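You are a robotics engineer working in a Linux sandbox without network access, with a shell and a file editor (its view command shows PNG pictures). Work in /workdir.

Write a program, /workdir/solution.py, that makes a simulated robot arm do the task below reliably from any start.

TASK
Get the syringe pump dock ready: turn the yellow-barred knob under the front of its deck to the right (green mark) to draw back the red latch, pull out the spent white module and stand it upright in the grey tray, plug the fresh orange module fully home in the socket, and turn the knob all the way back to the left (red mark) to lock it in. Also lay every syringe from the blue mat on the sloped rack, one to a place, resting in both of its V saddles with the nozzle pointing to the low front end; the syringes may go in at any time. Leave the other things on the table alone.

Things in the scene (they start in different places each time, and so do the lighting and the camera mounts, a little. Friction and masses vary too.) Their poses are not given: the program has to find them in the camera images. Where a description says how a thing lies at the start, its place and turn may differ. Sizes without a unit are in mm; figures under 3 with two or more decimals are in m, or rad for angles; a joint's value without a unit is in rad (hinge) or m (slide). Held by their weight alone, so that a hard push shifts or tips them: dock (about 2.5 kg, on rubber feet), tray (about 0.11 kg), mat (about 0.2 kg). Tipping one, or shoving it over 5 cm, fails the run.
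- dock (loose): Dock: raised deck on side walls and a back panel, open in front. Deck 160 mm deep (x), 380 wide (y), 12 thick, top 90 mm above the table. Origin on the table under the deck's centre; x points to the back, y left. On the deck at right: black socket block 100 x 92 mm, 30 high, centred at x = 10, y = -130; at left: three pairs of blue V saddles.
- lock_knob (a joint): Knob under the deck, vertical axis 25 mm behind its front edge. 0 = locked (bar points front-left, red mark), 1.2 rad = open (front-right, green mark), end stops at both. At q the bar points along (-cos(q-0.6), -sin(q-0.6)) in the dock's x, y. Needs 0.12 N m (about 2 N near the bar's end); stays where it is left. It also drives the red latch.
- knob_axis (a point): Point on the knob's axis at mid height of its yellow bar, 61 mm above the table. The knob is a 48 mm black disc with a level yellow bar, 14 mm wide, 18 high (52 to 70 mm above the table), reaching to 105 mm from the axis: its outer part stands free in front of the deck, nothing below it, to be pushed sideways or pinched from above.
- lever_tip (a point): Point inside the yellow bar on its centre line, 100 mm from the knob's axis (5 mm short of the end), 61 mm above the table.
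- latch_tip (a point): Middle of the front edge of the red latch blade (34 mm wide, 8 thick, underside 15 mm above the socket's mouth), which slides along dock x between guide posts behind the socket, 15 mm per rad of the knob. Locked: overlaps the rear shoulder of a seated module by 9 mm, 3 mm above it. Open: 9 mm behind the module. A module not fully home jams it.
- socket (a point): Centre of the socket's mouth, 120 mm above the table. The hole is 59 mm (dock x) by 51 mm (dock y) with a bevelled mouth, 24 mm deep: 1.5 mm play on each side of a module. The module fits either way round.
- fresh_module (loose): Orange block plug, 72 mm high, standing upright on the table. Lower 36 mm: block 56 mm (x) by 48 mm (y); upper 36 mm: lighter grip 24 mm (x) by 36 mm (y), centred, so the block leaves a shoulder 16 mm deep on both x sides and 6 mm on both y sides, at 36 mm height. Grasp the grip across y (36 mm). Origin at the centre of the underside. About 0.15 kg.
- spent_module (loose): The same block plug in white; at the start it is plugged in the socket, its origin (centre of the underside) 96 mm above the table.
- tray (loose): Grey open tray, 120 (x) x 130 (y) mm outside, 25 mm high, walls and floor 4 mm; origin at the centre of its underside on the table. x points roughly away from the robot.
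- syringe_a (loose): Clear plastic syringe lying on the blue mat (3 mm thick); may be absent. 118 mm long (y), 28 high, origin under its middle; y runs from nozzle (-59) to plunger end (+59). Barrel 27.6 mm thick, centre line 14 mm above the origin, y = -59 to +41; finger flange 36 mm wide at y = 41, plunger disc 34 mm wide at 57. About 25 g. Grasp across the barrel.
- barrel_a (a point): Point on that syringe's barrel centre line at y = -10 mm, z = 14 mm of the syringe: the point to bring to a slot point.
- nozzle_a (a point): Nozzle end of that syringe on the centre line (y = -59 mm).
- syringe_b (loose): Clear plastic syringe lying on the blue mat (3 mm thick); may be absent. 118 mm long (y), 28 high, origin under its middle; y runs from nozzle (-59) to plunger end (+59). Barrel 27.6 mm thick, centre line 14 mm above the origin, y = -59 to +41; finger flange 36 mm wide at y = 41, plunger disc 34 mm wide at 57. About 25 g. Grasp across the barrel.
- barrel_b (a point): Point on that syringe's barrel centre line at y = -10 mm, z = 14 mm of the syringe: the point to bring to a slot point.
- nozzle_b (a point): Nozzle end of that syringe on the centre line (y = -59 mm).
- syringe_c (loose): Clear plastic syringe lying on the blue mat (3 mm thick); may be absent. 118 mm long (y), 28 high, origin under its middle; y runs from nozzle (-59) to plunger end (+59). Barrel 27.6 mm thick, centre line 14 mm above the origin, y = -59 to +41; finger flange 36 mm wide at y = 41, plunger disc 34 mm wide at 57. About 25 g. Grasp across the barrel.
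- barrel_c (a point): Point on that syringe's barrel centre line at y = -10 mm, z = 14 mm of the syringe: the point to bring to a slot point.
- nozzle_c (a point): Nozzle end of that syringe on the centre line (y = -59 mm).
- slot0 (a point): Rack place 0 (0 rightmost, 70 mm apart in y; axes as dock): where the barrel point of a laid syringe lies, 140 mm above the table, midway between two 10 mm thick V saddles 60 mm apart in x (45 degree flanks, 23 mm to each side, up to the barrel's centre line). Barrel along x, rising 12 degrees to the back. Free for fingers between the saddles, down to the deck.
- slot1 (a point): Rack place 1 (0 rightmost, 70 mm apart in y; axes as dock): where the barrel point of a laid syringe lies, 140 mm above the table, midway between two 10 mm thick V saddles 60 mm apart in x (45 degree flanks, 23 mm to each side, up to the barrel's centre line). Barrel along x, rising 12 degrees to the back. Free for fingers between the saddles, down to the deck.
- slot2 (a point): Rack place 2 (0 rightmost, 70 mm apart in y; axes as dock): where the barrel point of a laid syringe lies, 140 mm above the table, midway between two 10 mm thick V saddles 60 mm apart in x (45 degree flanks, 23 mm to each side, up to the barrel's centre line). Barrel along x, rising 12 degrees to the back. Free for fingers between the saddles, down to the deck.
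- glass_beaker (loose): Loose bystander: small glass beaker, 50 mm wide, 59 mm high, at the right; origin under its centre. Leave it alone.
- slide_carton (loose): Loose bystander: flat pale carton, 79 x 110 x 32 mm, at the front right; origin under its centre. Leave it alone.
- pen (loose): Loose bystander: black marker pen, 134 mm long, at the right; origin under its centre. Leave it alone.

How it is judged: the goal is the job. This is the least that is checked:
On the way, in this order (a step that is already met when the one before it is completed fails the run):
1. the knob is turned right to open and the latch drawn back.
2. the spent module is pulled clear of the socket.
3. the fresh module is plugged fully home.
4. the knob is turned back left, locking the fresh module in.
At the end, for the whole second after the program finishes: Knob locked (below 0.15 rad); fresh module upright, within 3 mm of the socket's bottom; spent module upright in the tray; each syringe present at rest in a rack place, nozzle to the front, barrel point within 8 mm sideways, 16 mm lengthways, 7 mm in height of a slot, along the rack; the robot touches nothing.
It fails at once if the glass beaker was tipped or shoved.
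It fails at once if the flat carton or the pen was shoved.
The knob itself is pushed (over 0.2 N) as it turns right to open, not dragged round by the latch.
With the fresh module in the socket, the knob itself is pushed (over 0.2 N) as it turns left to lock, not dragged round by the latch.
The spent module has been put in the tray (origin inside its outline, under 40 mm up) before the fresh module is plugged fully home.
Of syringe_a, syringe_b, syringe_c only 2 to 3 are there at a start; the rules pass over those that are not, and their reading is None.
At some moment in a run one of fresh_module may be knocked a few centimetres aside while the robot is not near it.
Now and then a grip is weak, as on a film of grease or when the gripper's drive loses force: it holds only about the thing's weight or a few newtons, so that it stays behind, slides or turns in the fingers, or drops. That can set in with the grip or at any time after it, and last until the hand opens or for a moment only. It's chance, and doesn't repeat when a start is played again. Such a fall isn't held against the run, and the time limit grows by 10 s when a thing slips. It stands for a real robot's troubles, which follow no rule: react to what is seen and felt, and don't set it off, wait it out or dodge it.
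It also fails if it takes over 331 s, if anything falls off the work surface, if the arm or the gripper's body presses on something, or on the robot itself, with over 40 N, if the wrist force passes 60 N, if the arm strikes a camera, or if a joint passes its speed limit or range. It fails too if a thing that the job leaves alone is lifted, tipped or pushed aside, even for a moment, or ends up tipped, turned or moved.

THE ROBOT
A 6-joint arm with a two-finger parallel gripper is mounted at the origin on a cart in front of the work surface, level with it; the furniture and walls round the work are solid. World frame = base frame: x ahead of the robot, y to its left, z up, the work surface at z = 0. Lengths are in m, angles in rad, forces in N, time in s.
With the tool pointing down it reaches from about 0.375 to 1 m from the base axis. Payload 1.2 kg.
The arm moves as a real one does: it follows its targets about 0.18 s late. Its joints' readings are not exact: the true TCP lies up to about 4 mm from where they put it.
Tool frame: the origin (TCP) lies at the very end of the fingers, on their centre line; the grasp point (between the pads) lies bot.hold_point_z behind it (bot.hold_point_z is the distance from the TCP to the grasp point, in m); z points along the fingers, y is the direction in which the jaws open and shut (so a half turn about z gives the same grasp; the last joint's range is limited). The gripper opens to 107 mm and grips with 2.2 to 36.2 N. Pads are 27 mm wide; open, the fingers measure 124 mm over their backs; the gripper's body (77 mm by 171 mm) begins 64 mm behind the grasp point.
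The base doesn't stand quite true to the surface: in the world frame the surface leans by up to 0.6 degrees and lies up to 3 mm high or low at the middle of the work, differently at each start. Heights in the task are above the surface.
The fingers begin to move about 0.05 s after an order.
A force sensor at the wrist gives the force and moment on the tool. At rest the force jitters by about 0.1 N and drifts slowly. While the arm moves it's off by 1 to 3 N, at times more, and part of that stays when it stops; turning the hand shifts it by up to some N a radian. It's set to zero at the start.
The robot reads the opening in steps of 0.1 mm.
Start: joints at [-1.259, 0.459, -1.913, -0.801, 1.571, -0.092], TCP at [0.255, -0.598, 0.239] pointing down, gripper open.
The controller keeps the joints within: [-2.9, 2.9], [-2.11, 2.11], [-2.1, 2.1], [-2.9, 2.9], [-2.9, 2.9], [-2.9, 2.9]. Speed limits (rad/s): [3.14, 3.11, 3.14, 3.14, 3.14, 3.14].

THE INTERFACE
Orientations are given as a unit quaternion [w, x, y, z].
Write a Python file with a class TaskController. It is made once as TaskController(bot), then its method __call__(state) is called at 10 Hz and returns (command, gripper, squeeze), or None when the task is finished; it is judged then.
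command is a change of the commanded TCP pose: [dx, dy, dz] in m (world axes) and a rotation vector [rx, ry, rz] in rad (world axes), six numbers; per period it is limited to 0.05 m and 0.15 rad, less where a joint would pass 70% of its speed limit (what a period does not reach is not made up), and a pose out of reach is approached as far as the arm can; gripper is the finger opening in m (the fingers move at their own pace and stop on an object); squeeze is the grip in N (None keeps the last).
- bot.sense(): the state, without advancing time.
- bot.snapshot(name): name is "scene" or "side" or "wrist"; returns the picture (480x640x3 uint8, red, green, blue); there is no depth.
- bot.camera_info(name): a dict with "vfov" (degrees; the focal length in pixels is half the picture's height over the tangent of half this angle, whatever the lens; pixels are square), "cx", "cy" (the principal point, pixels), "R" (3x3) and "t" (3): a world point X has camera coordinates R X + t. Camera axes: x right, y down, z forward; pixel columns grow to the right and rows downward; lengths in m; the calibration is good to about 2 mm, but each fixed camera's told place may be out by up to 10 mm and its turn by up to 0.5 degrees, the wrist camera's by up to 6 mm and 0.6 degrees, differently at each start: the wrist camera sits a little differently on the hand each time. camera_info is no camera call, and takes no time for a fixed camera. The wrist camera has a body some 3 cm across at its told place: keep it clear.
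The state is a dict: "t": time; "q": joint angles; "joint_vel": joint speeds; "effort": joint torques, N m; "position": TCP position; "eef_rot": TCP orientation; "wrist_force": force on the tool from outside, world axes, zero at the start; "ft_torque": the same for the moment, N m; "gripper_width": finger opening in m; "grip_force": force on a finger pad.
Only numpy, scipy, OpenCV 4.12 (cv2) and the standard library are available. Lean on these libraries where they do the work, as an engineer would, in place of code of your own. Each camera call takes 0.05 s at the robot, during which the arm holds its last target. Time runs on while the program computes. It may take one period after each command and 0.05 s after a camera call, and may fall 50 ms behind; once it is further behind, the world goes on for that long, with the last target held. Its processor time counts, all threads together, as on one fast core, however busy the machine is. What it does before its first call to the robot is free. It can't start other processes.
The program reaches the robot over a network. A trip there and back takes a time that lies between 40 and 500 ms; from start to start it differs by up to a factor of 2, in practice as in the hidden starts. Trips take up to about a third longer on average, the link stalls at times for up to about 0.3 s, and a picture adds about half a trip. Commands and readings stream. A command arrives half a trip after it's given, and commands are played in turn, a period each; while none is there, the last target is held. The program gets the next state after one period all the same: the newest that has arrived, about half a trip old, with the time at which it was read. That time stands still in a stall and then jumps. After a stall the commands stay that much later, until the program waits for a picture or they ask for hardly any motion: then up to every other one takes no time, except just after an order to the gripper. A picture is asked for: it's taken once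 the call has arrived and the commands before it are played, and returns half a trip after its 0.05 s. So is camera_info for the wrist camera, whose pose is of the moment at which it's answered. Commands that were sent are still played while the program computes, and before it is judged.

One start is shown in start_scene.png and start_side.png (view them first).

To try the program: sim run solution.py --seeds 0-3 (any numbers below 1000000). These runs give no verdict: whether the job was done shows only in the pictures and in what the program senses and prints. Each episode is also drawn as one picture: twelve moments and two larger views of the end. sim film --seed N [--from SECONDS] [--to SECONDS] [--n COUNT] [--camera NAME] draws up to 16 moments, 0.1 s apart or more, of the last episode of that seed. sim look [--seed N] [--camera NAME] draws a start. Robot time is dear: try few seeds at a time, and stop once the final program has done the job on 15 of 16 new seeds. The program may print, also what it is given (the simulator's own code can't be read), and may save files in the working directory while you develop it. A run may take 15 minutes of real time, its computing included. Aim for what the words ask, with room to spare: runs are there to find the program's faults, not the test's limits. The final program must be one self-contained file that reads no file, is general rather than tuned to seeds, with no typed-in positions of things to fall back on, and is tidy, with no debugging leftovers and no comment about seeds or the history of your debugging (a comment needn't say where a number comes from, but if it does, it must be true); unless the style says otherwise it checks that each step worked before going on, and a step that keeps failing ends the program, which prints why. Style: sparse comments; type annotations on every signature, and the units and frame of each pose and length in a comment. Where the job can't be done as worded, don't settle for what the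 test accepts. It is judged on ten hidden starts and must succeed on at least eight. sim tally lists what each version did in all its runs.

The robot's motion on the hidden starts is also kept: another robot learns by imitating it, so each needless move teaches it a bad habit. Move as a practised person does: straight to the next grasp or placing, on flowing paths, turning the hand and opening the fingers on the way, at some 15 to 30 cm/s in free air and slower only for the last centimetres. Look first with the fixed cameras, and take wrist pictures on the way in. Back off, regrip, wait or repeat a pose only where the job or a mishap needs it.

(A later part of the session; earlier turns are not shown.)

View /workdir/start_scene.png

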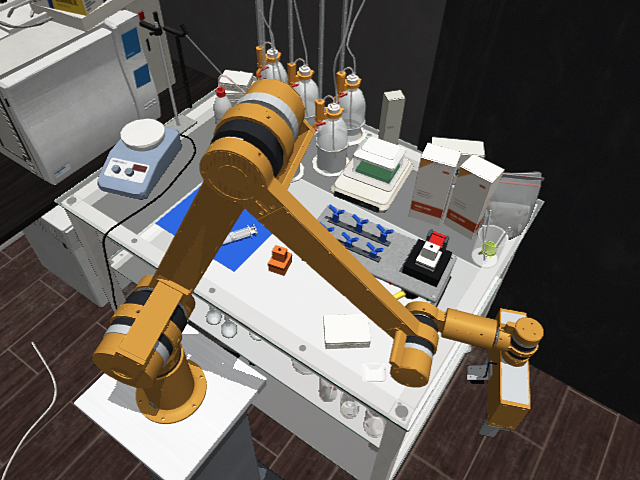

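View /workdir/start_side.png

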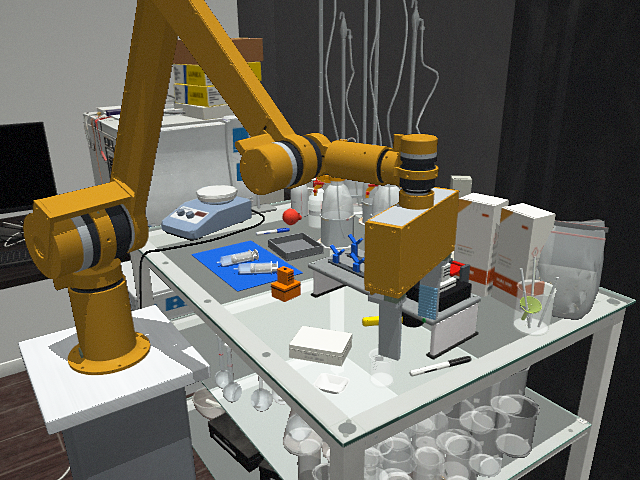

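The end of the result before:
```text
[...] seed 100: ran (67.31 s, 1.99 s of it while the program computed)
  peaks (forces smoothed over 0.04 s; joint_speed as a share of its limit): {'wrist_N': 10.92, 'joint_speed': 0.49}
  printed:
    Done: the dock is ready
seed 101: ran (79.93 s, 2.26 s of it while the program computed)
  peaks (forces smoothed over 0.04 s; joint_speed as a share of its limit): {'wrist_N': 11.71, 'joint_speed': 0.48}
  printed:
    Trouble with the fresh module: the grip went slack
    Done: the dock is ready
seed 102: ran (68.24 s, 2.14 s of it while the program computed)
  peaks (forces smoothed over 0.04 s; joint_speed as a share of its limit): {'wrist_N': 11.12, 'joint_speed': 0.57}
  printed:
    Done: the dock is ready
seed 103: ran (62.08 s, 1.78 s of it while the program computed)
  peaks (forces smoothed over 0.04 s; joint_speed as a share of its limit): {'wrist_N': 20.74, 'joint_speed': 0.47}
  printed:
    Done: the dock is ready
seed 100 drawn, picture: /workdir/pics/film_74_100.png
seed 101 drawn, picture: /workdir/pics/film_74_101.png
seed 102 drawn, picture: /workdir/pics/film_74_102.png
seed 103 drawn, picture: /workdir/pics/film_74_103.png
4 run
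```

```bash
cd /workdir && ls pics | tail -8; cmp <(cat p1.py p2.py) solution.py && echo same; sim tally | tail -20
```

View /workdir/pics/film_74_100.png

```text
part_2_4.png
part_3_5.png
part_4_14.png
t.png
t2.png
w0.png
w1.png
w2.png
same
versions 1-3: 26 runs
version 4, dev.py: 1 runs, on seeds 0; peak wrist force 21 N, highest fall 3 mm, largest shift of a thing to be left alone 0 mm
version 5, dev.py: 6 runs, on seeds 1-6; peak wrist force 61 N, highest fall 0 mm, largest shift of a thing to be left alone 8 mm
version 6, dev.py: 1 runs, on seeds 5; peak wrist force 31 N, highest fall 0 mm, largest shift of a thing to be left alone 0 mm
version 7, dev.py: 4 runs, on seeds 5-8; peak wrist force 13 N, highest fall 0 mm, largest shift of a thing to be left alone 0 mm
version 8, dev.py: 9 runs, on seeds 1-8; peak wrist force 42 N, highest fall 64 mm, largest shift of a thing to be left alone 0 mm
version 9, dev.py: 4 runs, on seeds 5-8; peak wrist force 26 N, highest fall 92 mm, largest shift of a thing to be left alone 3 mm
version 10, dev.py: 6 runs, on seeds 9-14; peak wrist force 14 N, highest fall 0 mm, largest shift of a thing to be left alone 0 mm
version 11, dev.py: 2 runs, on seeds 11,14; peak wrist force 11 N, highest fall 0 mm, largest shift of a thing to be left alone 0 mm
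version 12, dev.py: 3 runs, on seeds 6-7,11; peak wrist force 44 N, highest fall 41 mm, largest shift of a thing to be left alone 5 mm
version 13, dev.py: 6 runs, on seeds 7,15-19; peak wrist force 28 N, highest fall 36 mm, largest shift of a thing to be left alone 2 mm
version 14, dev.py: 2 runs, on seeds 18-19; peak wrist force 13 N, highest fall 0 mm, largest shift of a thing to be left alone 0 mm
version 15, solution.py as it stands: 4 runs, on seeds 100-103; peak wrist force 21 N, highest fall 0 mm, largest shift of a thing to be left alone 0 mm
```

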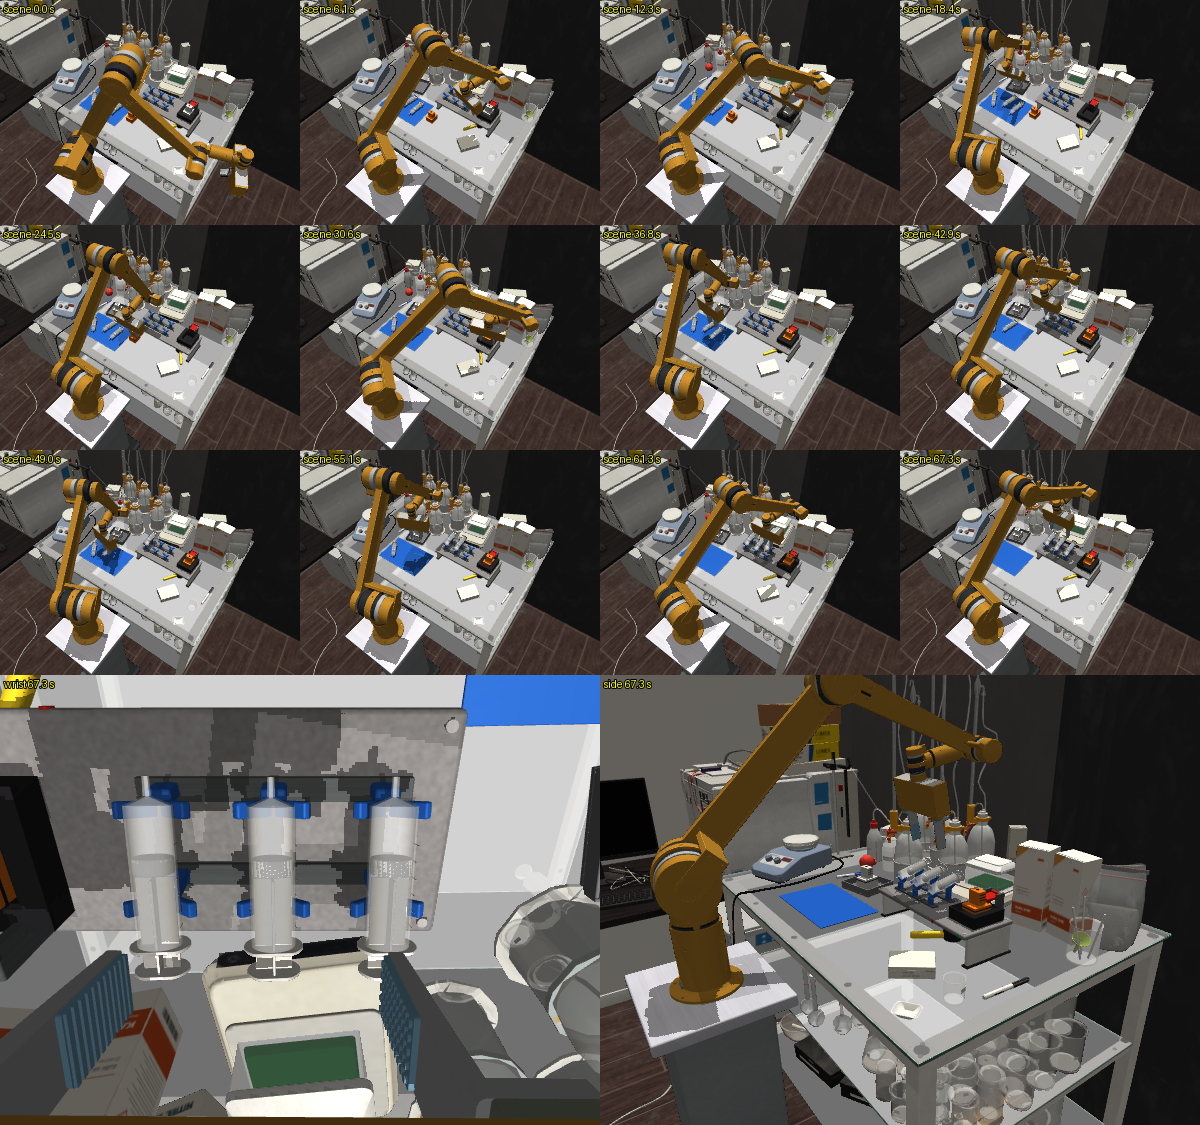

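View /workdir/pics/film_74_101.png

View /workdir/pics/film_74_102.png

View /workdir/pics/film_74_103.png

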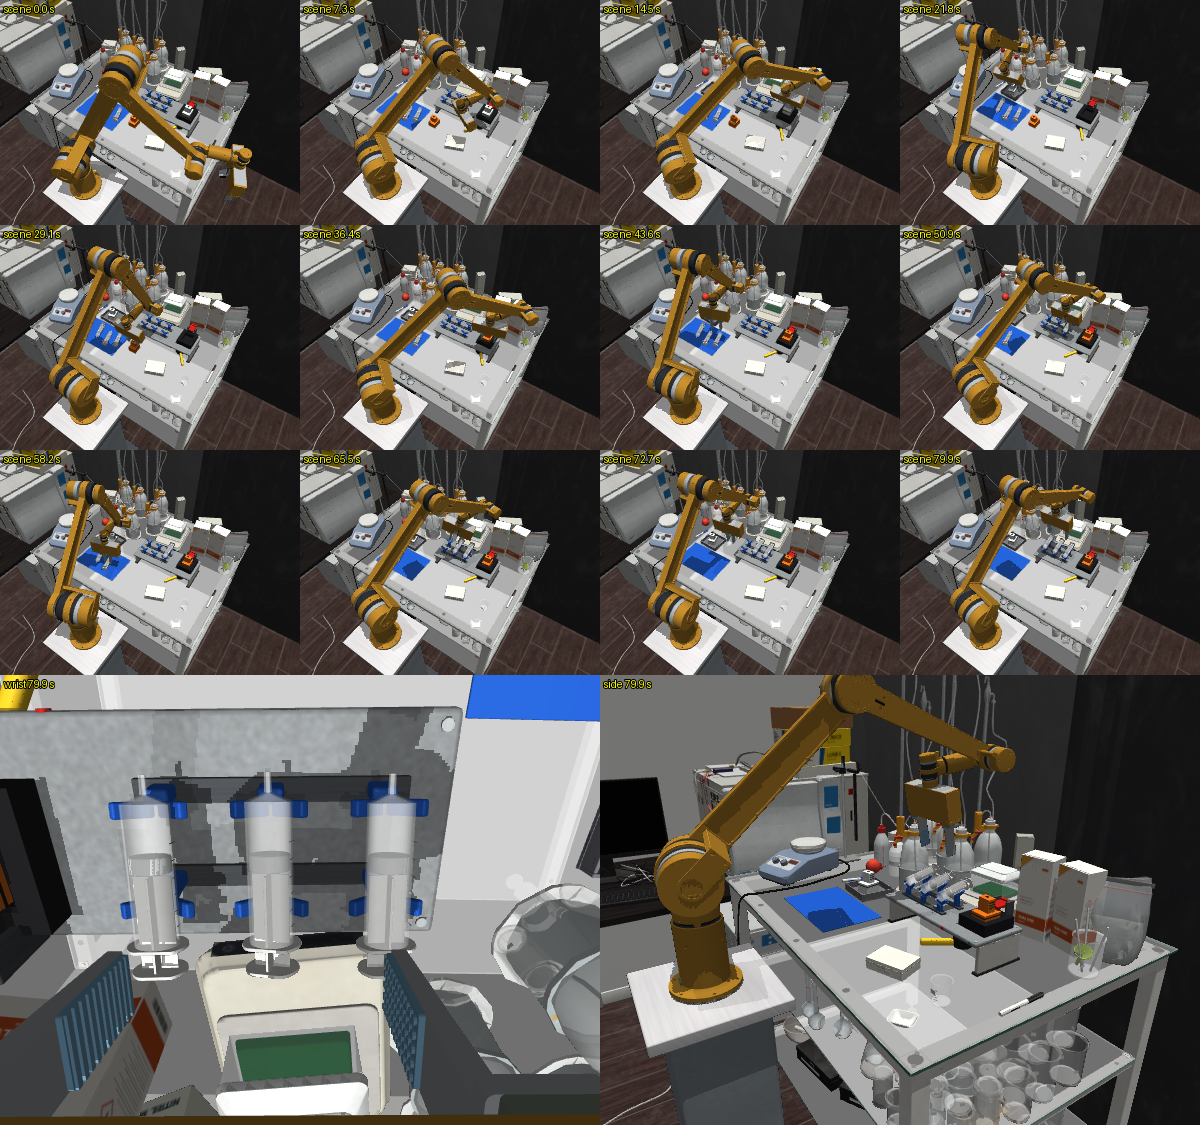

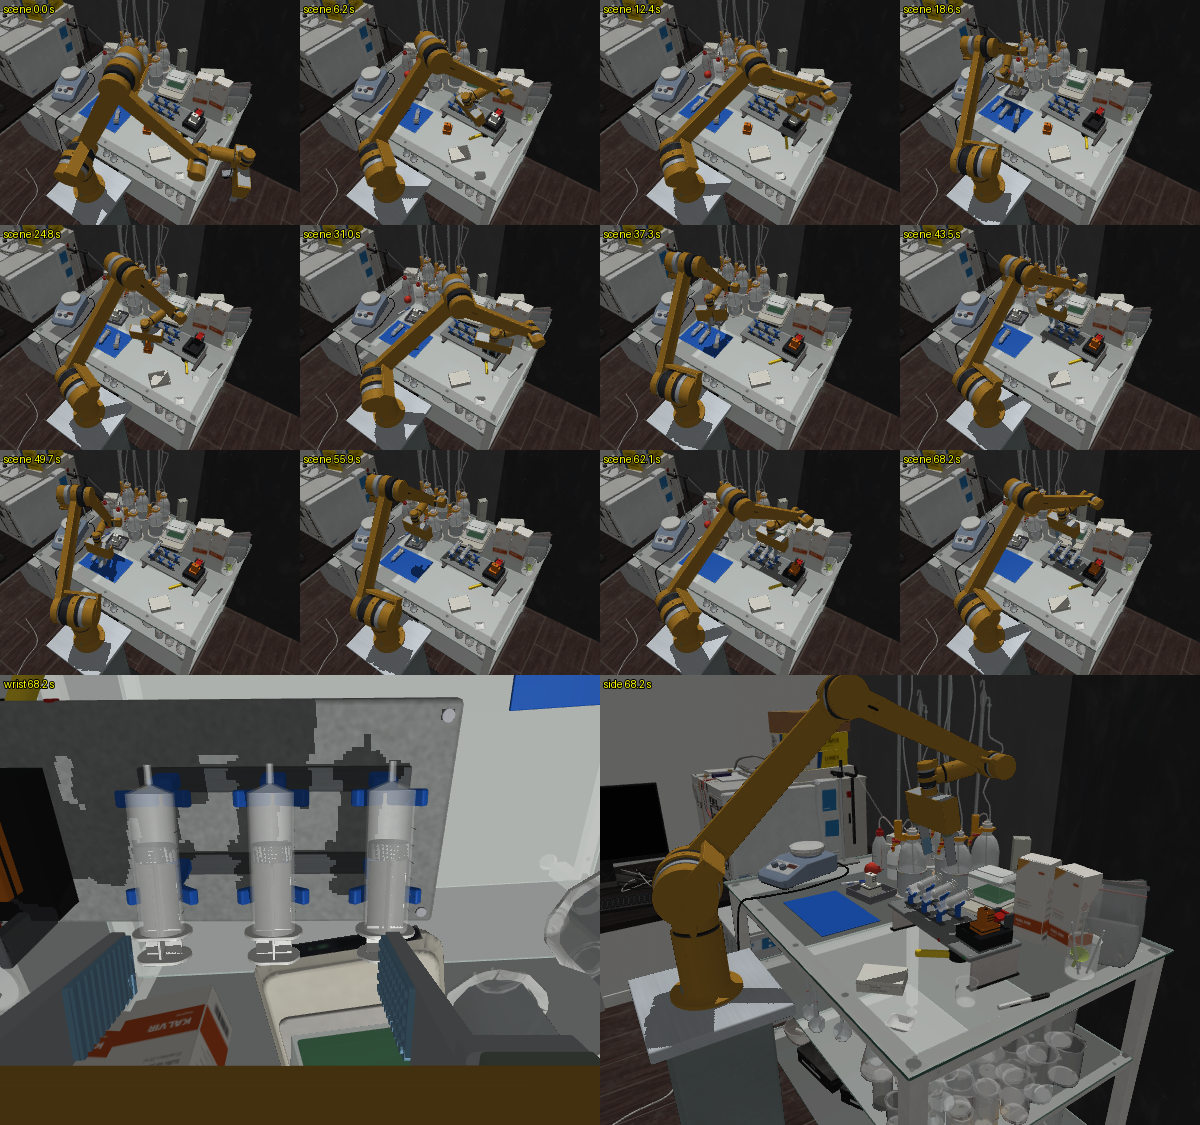

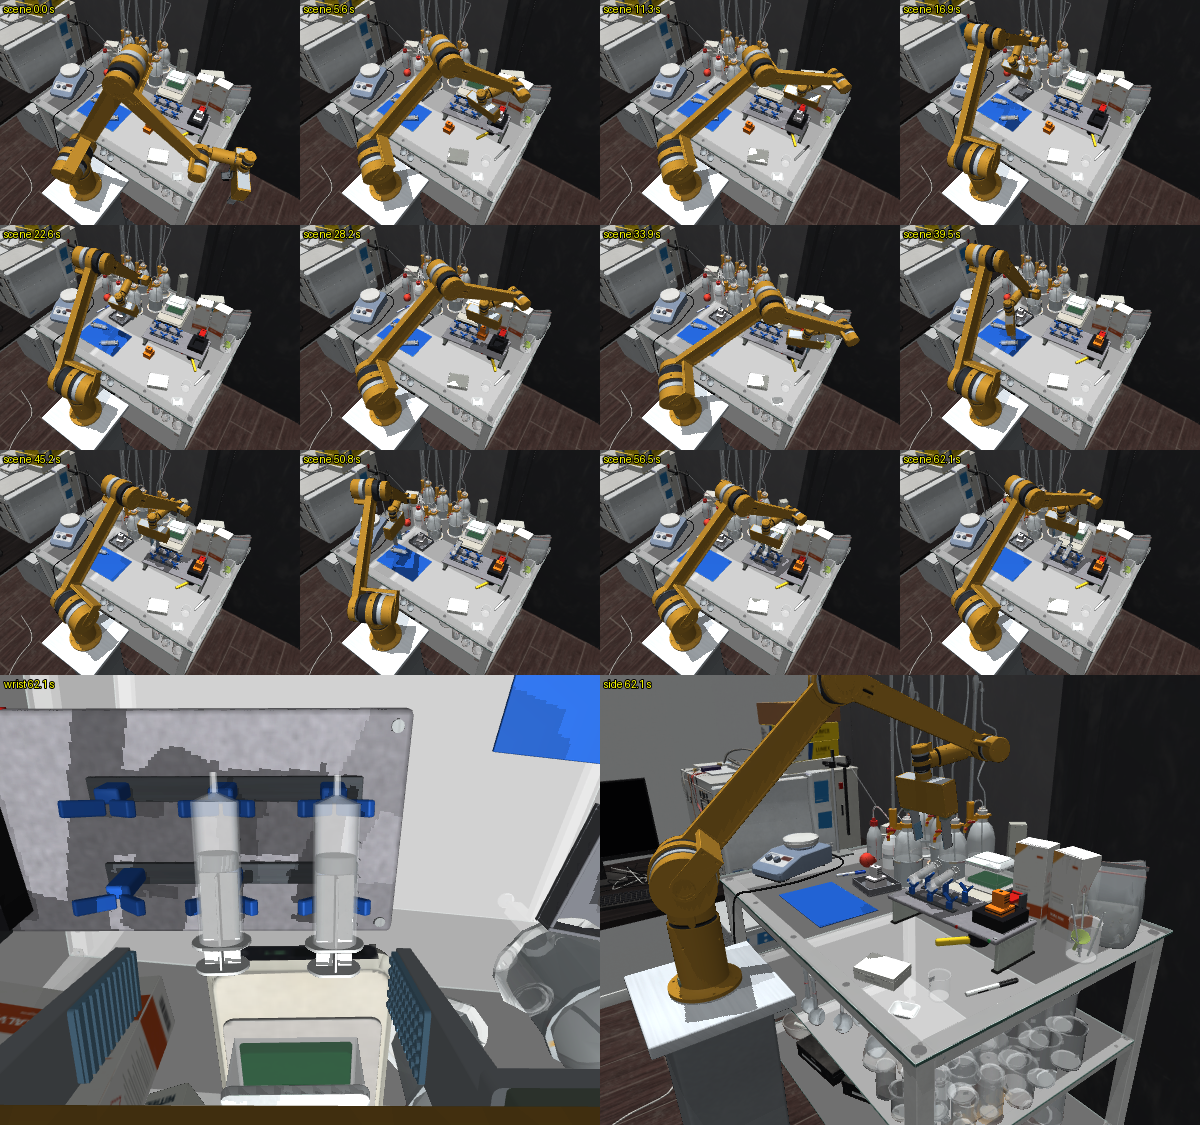

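```bash
cd /workdir && sim run solution.py --seeds 104-107 | cut -c1-200
```

```text
seed 104: ran (72.08 s, 2.0 s of it while the program computed)
  peaks (forces smoothed over 0.04 s; joint_speed as a share of its limit): {'wrist_N': 15.24, 'joint_speed': 0.49}
  printed:
    Done: the dock is ready
seed 105: ran (74.78 s, 2.04 s of it while the program computed)
  peaks (forces smoothed over 0.04 s; joint_speed as a share of its limit): {'wrist_N': 10.38, 'joint_speed': 0.56}
  printed:
    Trouble with the syringe: the grip went slack
    Done: the dock is ready
seed 106: ran (69.3 s, 1.94 s of it while the program computed)
  peaks (forces smoothed over 0.04 s; joint_speed as a share of its limit): {'wrist_N': 12.92, 'joint_speed': 0.47}
  printed:
    Done: the dock is ready
seed 107: ran (72.78 s, 1.93 s of it while the program computed)
  peaks (forces smoothed over 0.04 s; joint_speed as a share of its limit): {'wrist_N': 10.62, 'joint_speed': 0.48}
  printed:
    Trouble with the fresh module: the grip went slack
    Done: the dock is ready
seed 104 drawn, picture: /workdir/pics/film_78_104.png
seed 105 drawn, picture: /workdir/pics/film_78_105.png
seed 106 drawn, picture: /workdir/pics/film_78_106.png
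seed 107 drawn, picture: /workdir/pics/film_78_107.png
4 run
```

View /workdir/pics/film_78_104.png

View /workdir/pics/film_78_105.png

View /workdir/pics/film_78_106.png

View /workdir/pics/film_78_107.png

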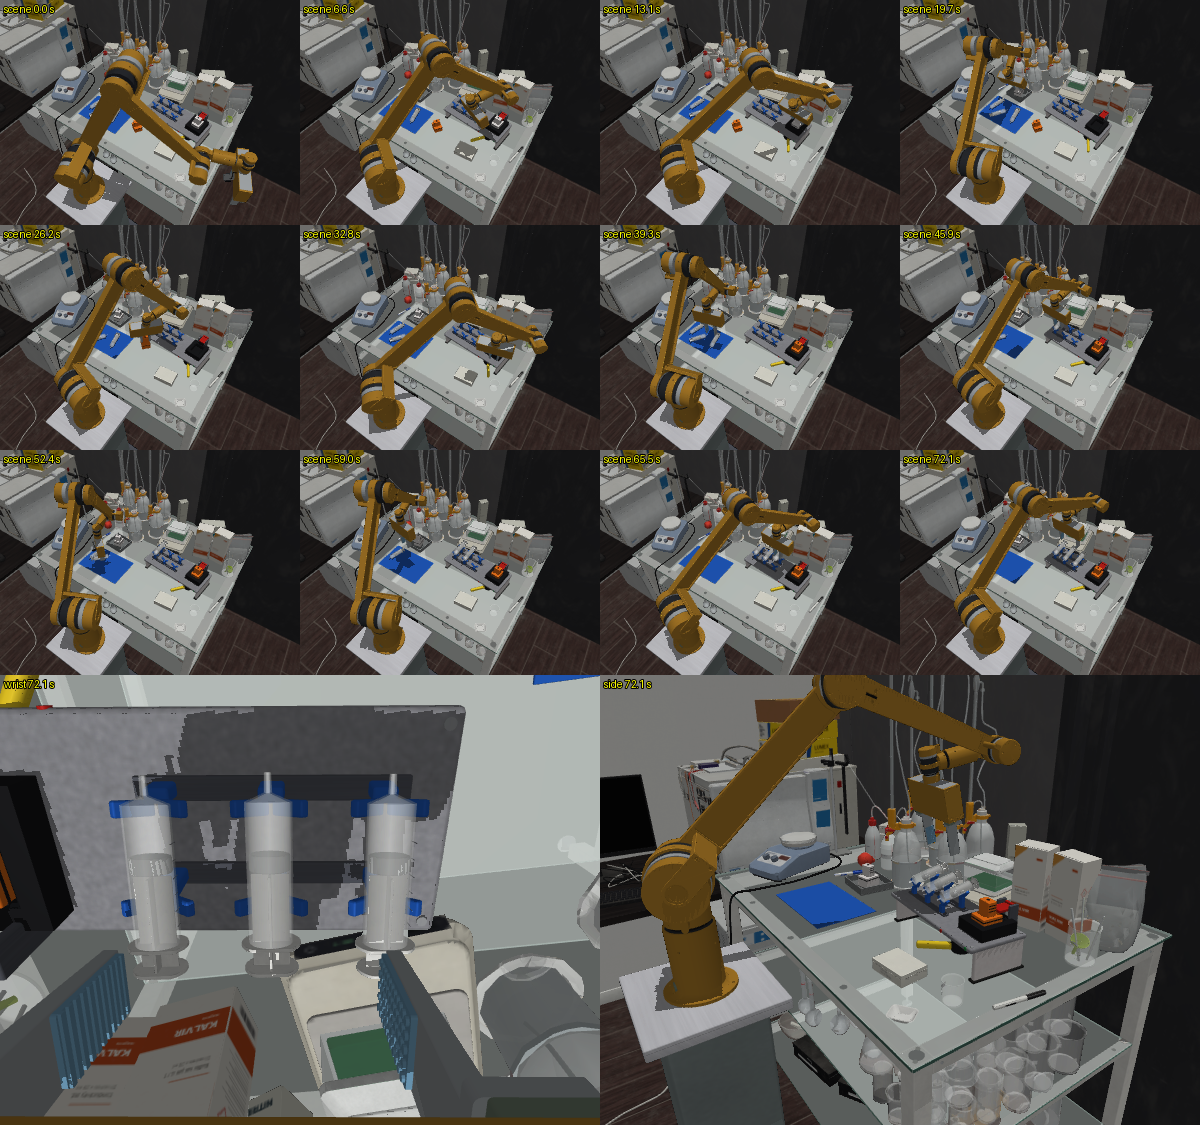

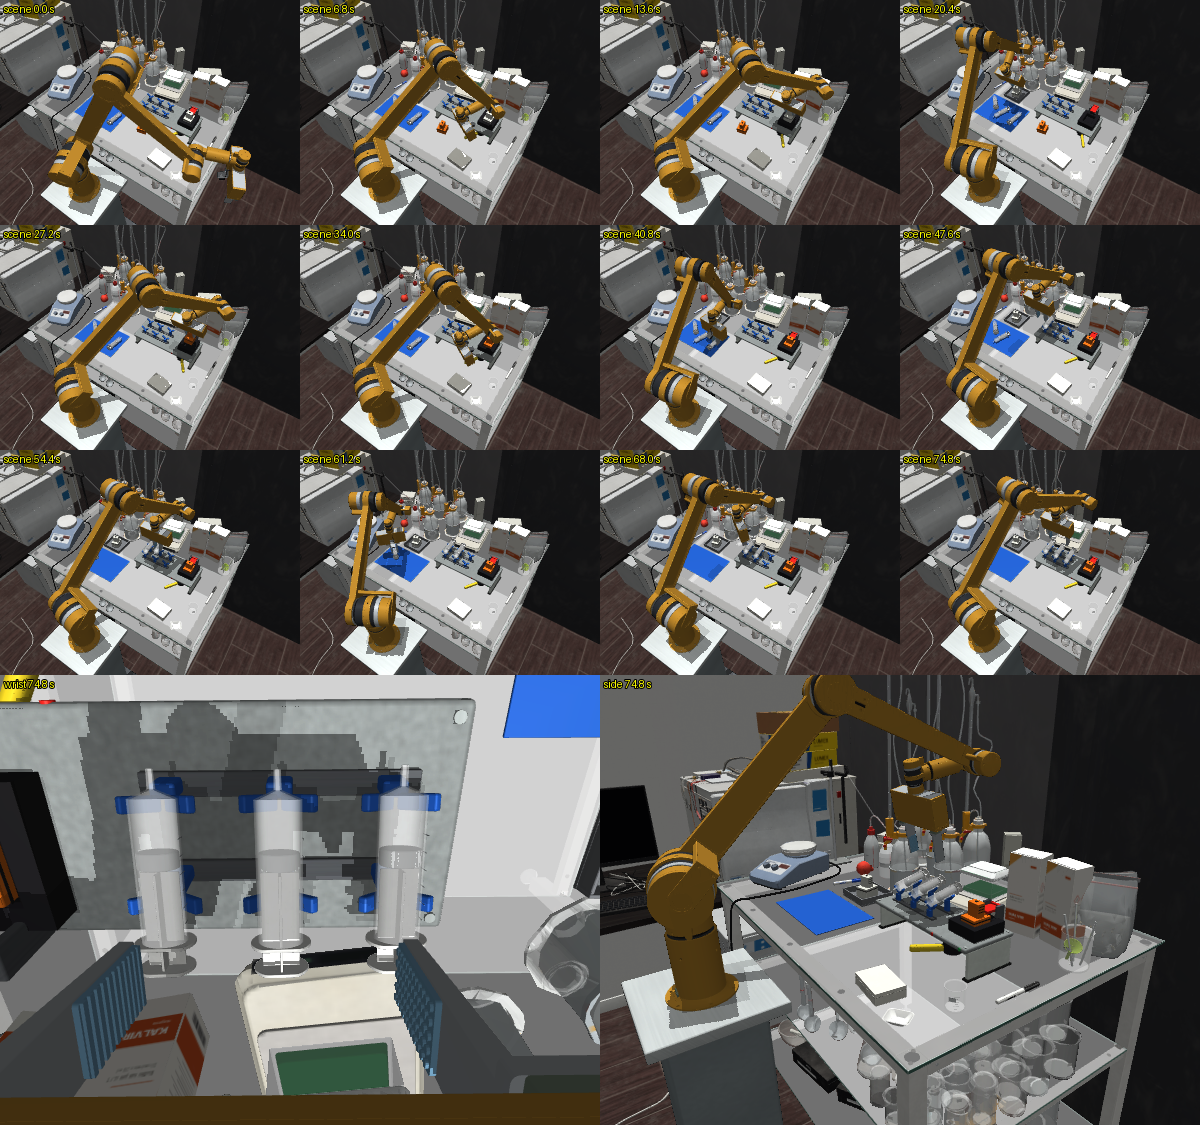

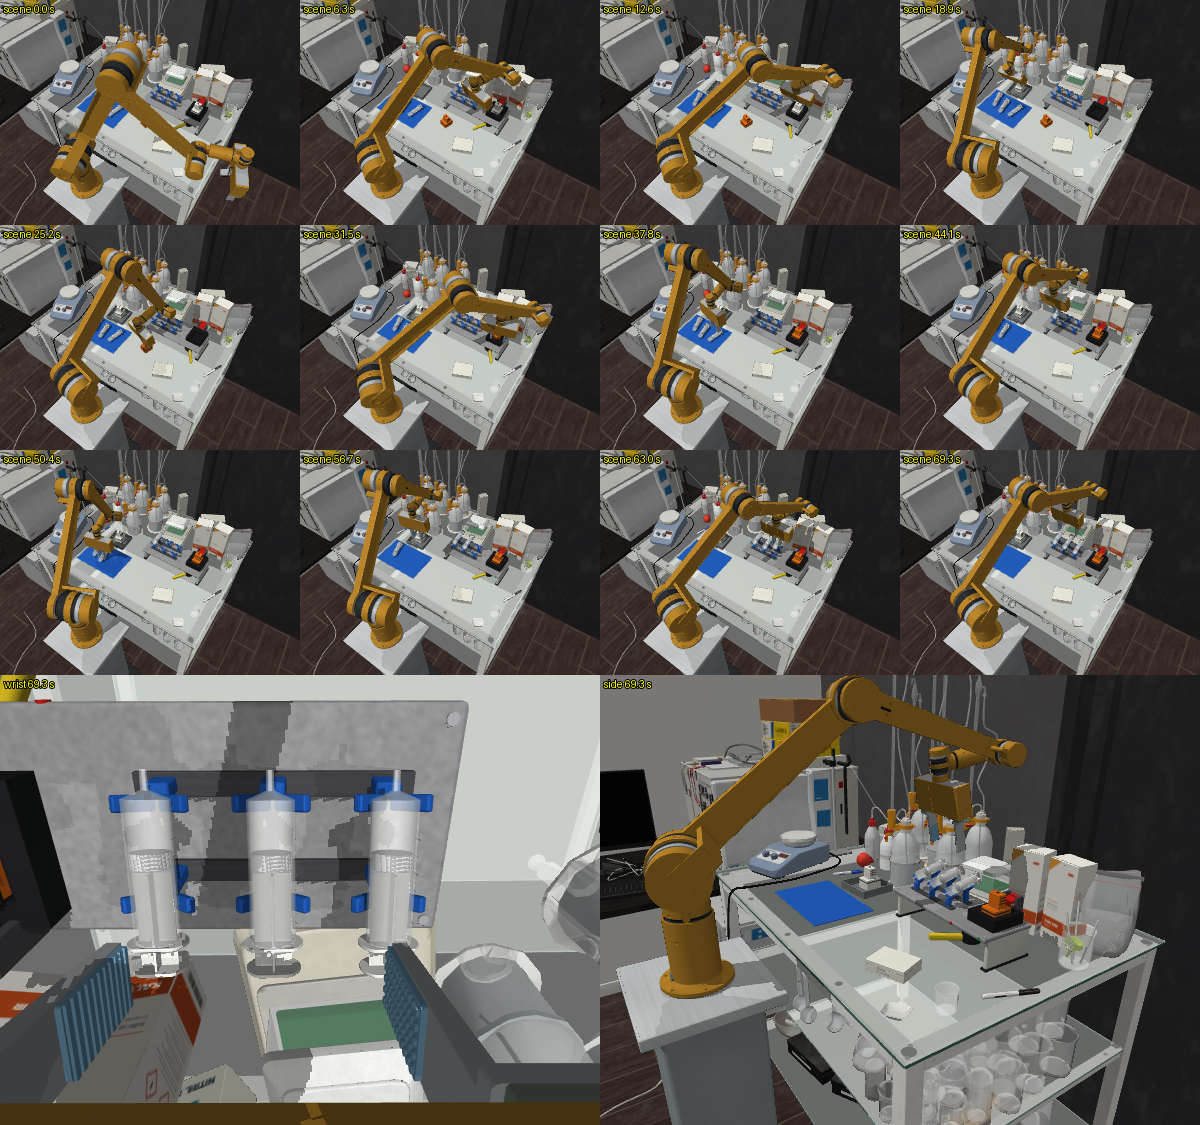

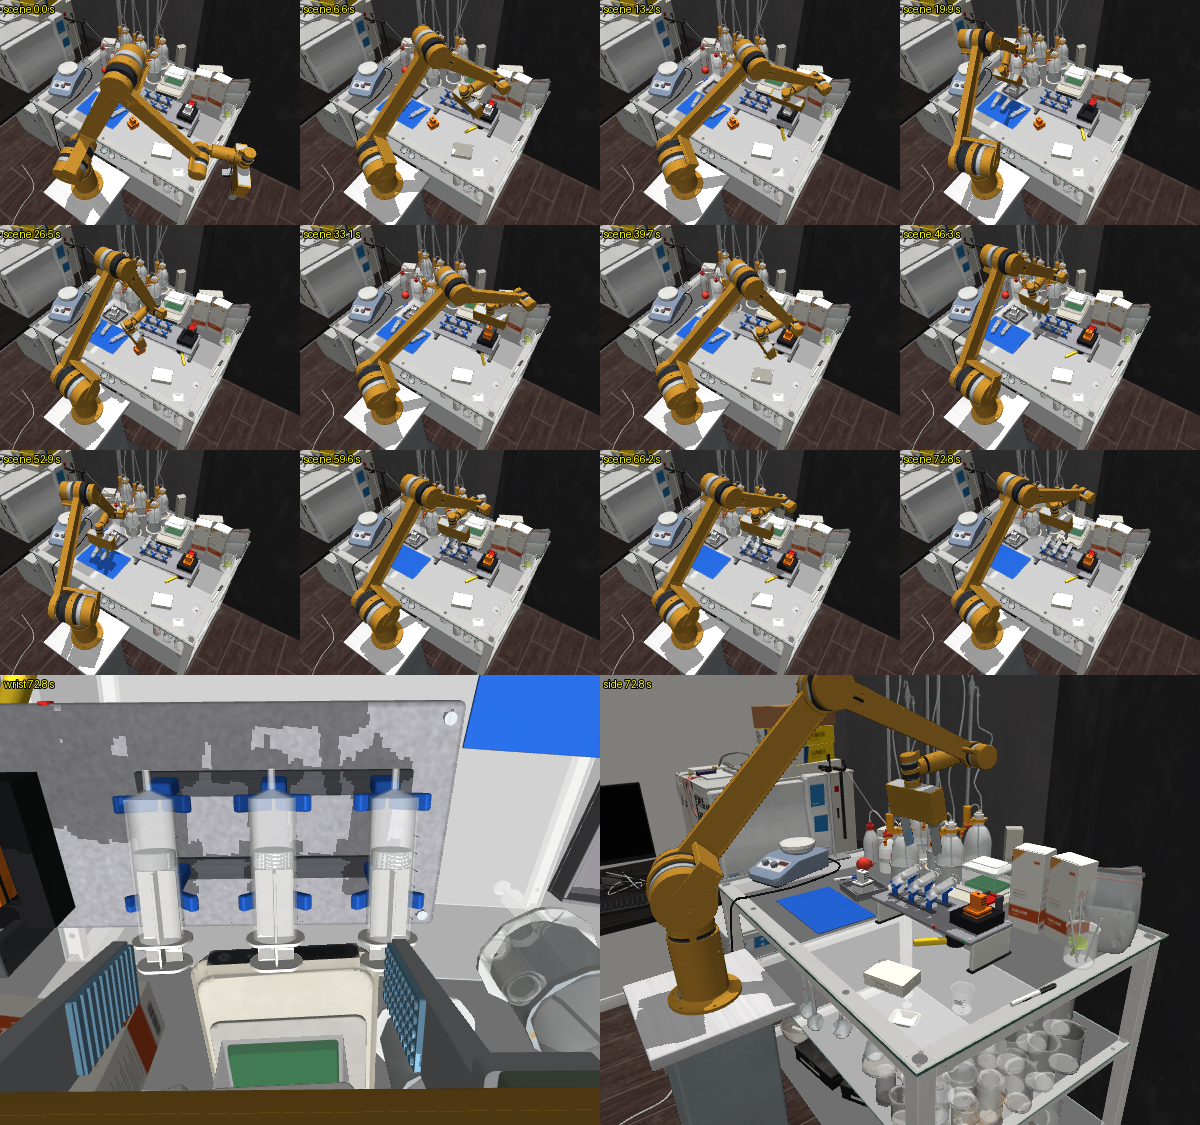

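```bash
cd /workdir && sim run solution.py --seeds 108-111 | cut -c1-200
```

```text
seed 108: ran (76.28 s, 2.39 s of it while the program computed)
  peaks (forces smoothed over 0.04 s; joint_speed as a share of its limit): {'wrist_N': 12.98, 'joint_speed': 0.48}
  printed:
    The fresh module is not home: trying again
    Done: the dock is ready
seed 109: ran (73.65 s, 1.88 s of it while the program computed)
  peaks (forces smoothed over 0.04 s; joint_speed as a share of its limit): {'wrist_N': 12.39, 'joint_speed': 0.48}
  printed:
    Done: the dock is ready
seed 110: ran (60.2 s, 1.81 s of it while the program computed)
  peaks (forces smoothed over 0.04 s; joint_speed as a share of its limit): {'wrist_N': 17.41, 'joint_speed': 0.48}
  printed:
    Done: the dock is ready
seed 111: ran (99.66 s, 11.27 s of it while the program computed)
  peaks (forces smoothed over 0.04 s; joint_speed as a share of its limit): {'wrist_N': 15.8, 'joint_speed': 0.48}
  printed:
    Trouble with the fresh module: the grip went slack
    Done: the dock is ready
seed 108 drawn, picture: /workdir/pics/film_82_108.png
seed 109 drawn, picture: /workdir/pics/film_82_109.png
seed 110 drawn, picture: /workdir/pics/film_82_110.png
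seed 111 drawn, picture: /workdir/pics/film_82_111.png
4 run
```

View /workdir/pics/film_82_108.png

View /workdir/pics/film_82_109.png

View /workdir/pics/film_82_110.png

View /workdir/pics/film_82_111.png

```bash
cd /workdir && sim tally | tail -1; grep -n "not home" solution.py
```

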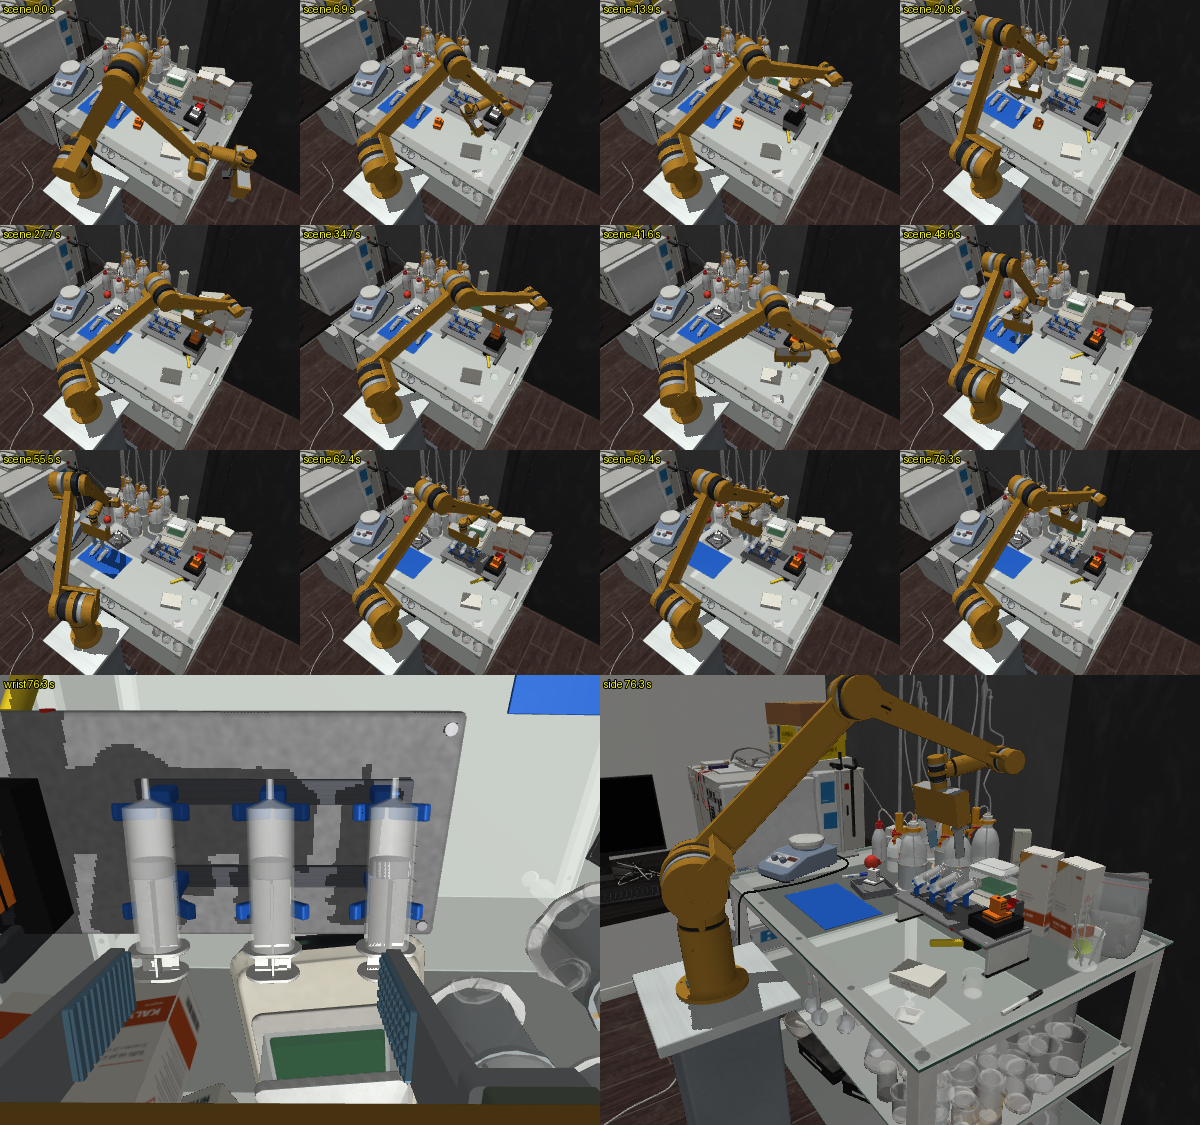

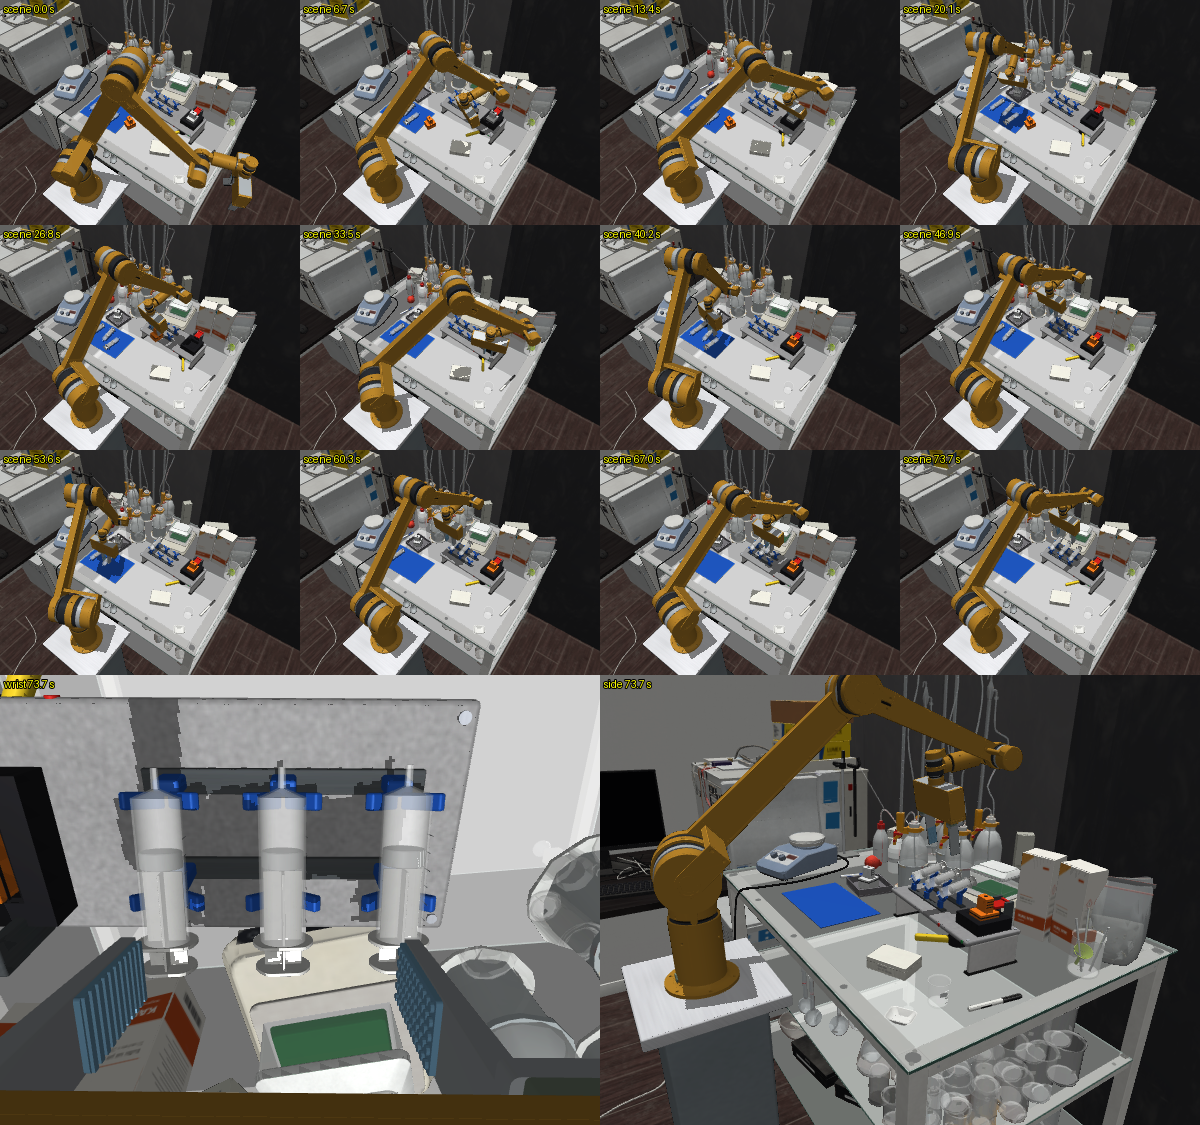

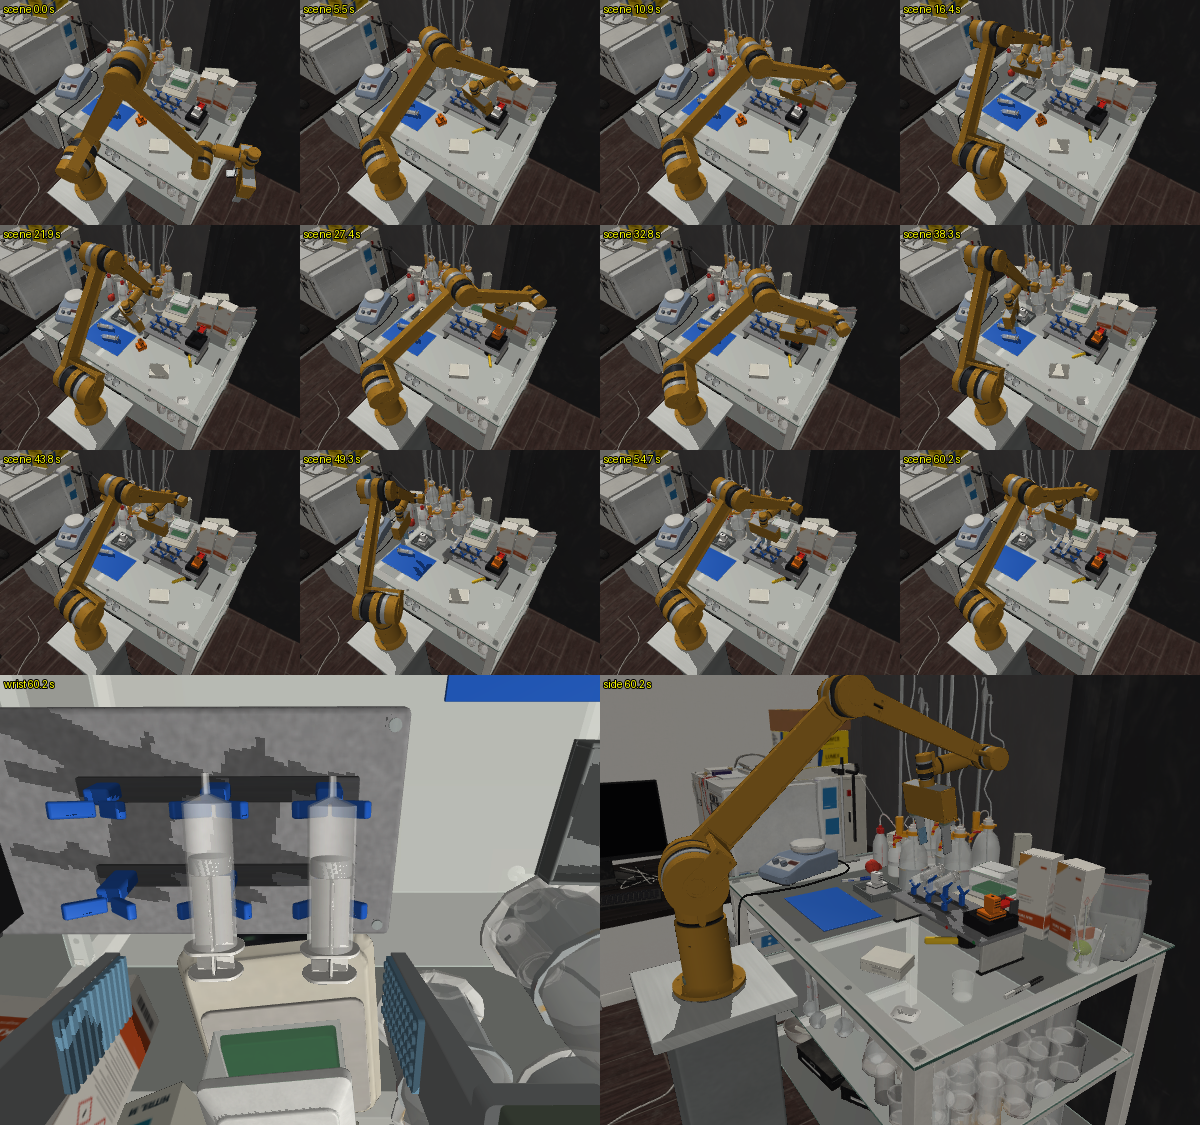

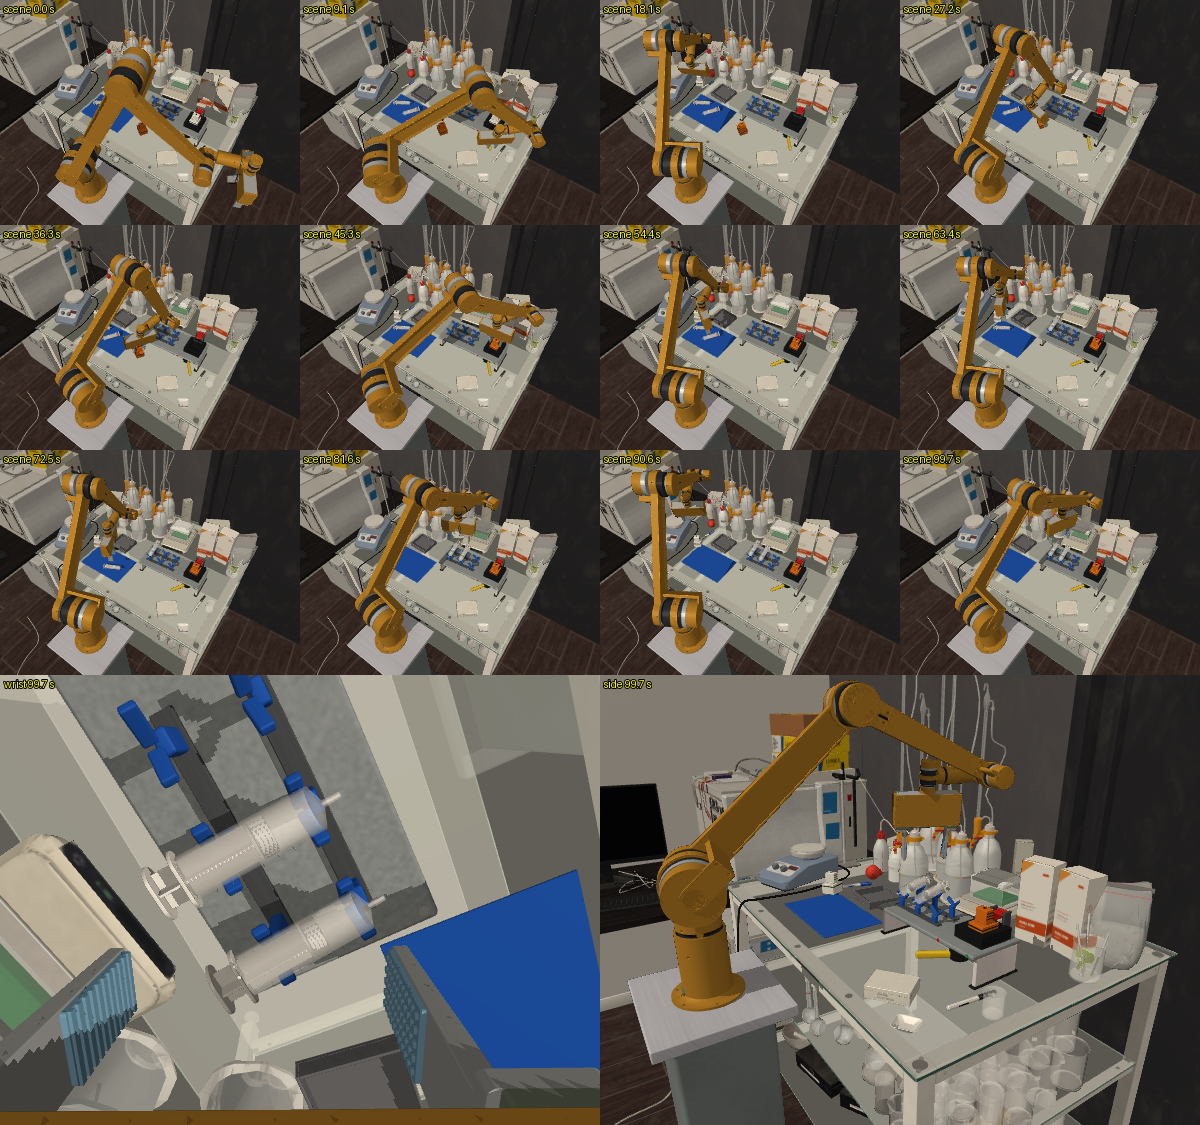

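```text
version 15, solution.py as it stands: 12 runs, on seeds 100-111; peak wrist force 21 N, highest fall 0 mm, largest shift of a thing to be left alone 0 mm
1423:            print("The fresh module is not home: trying again")
```

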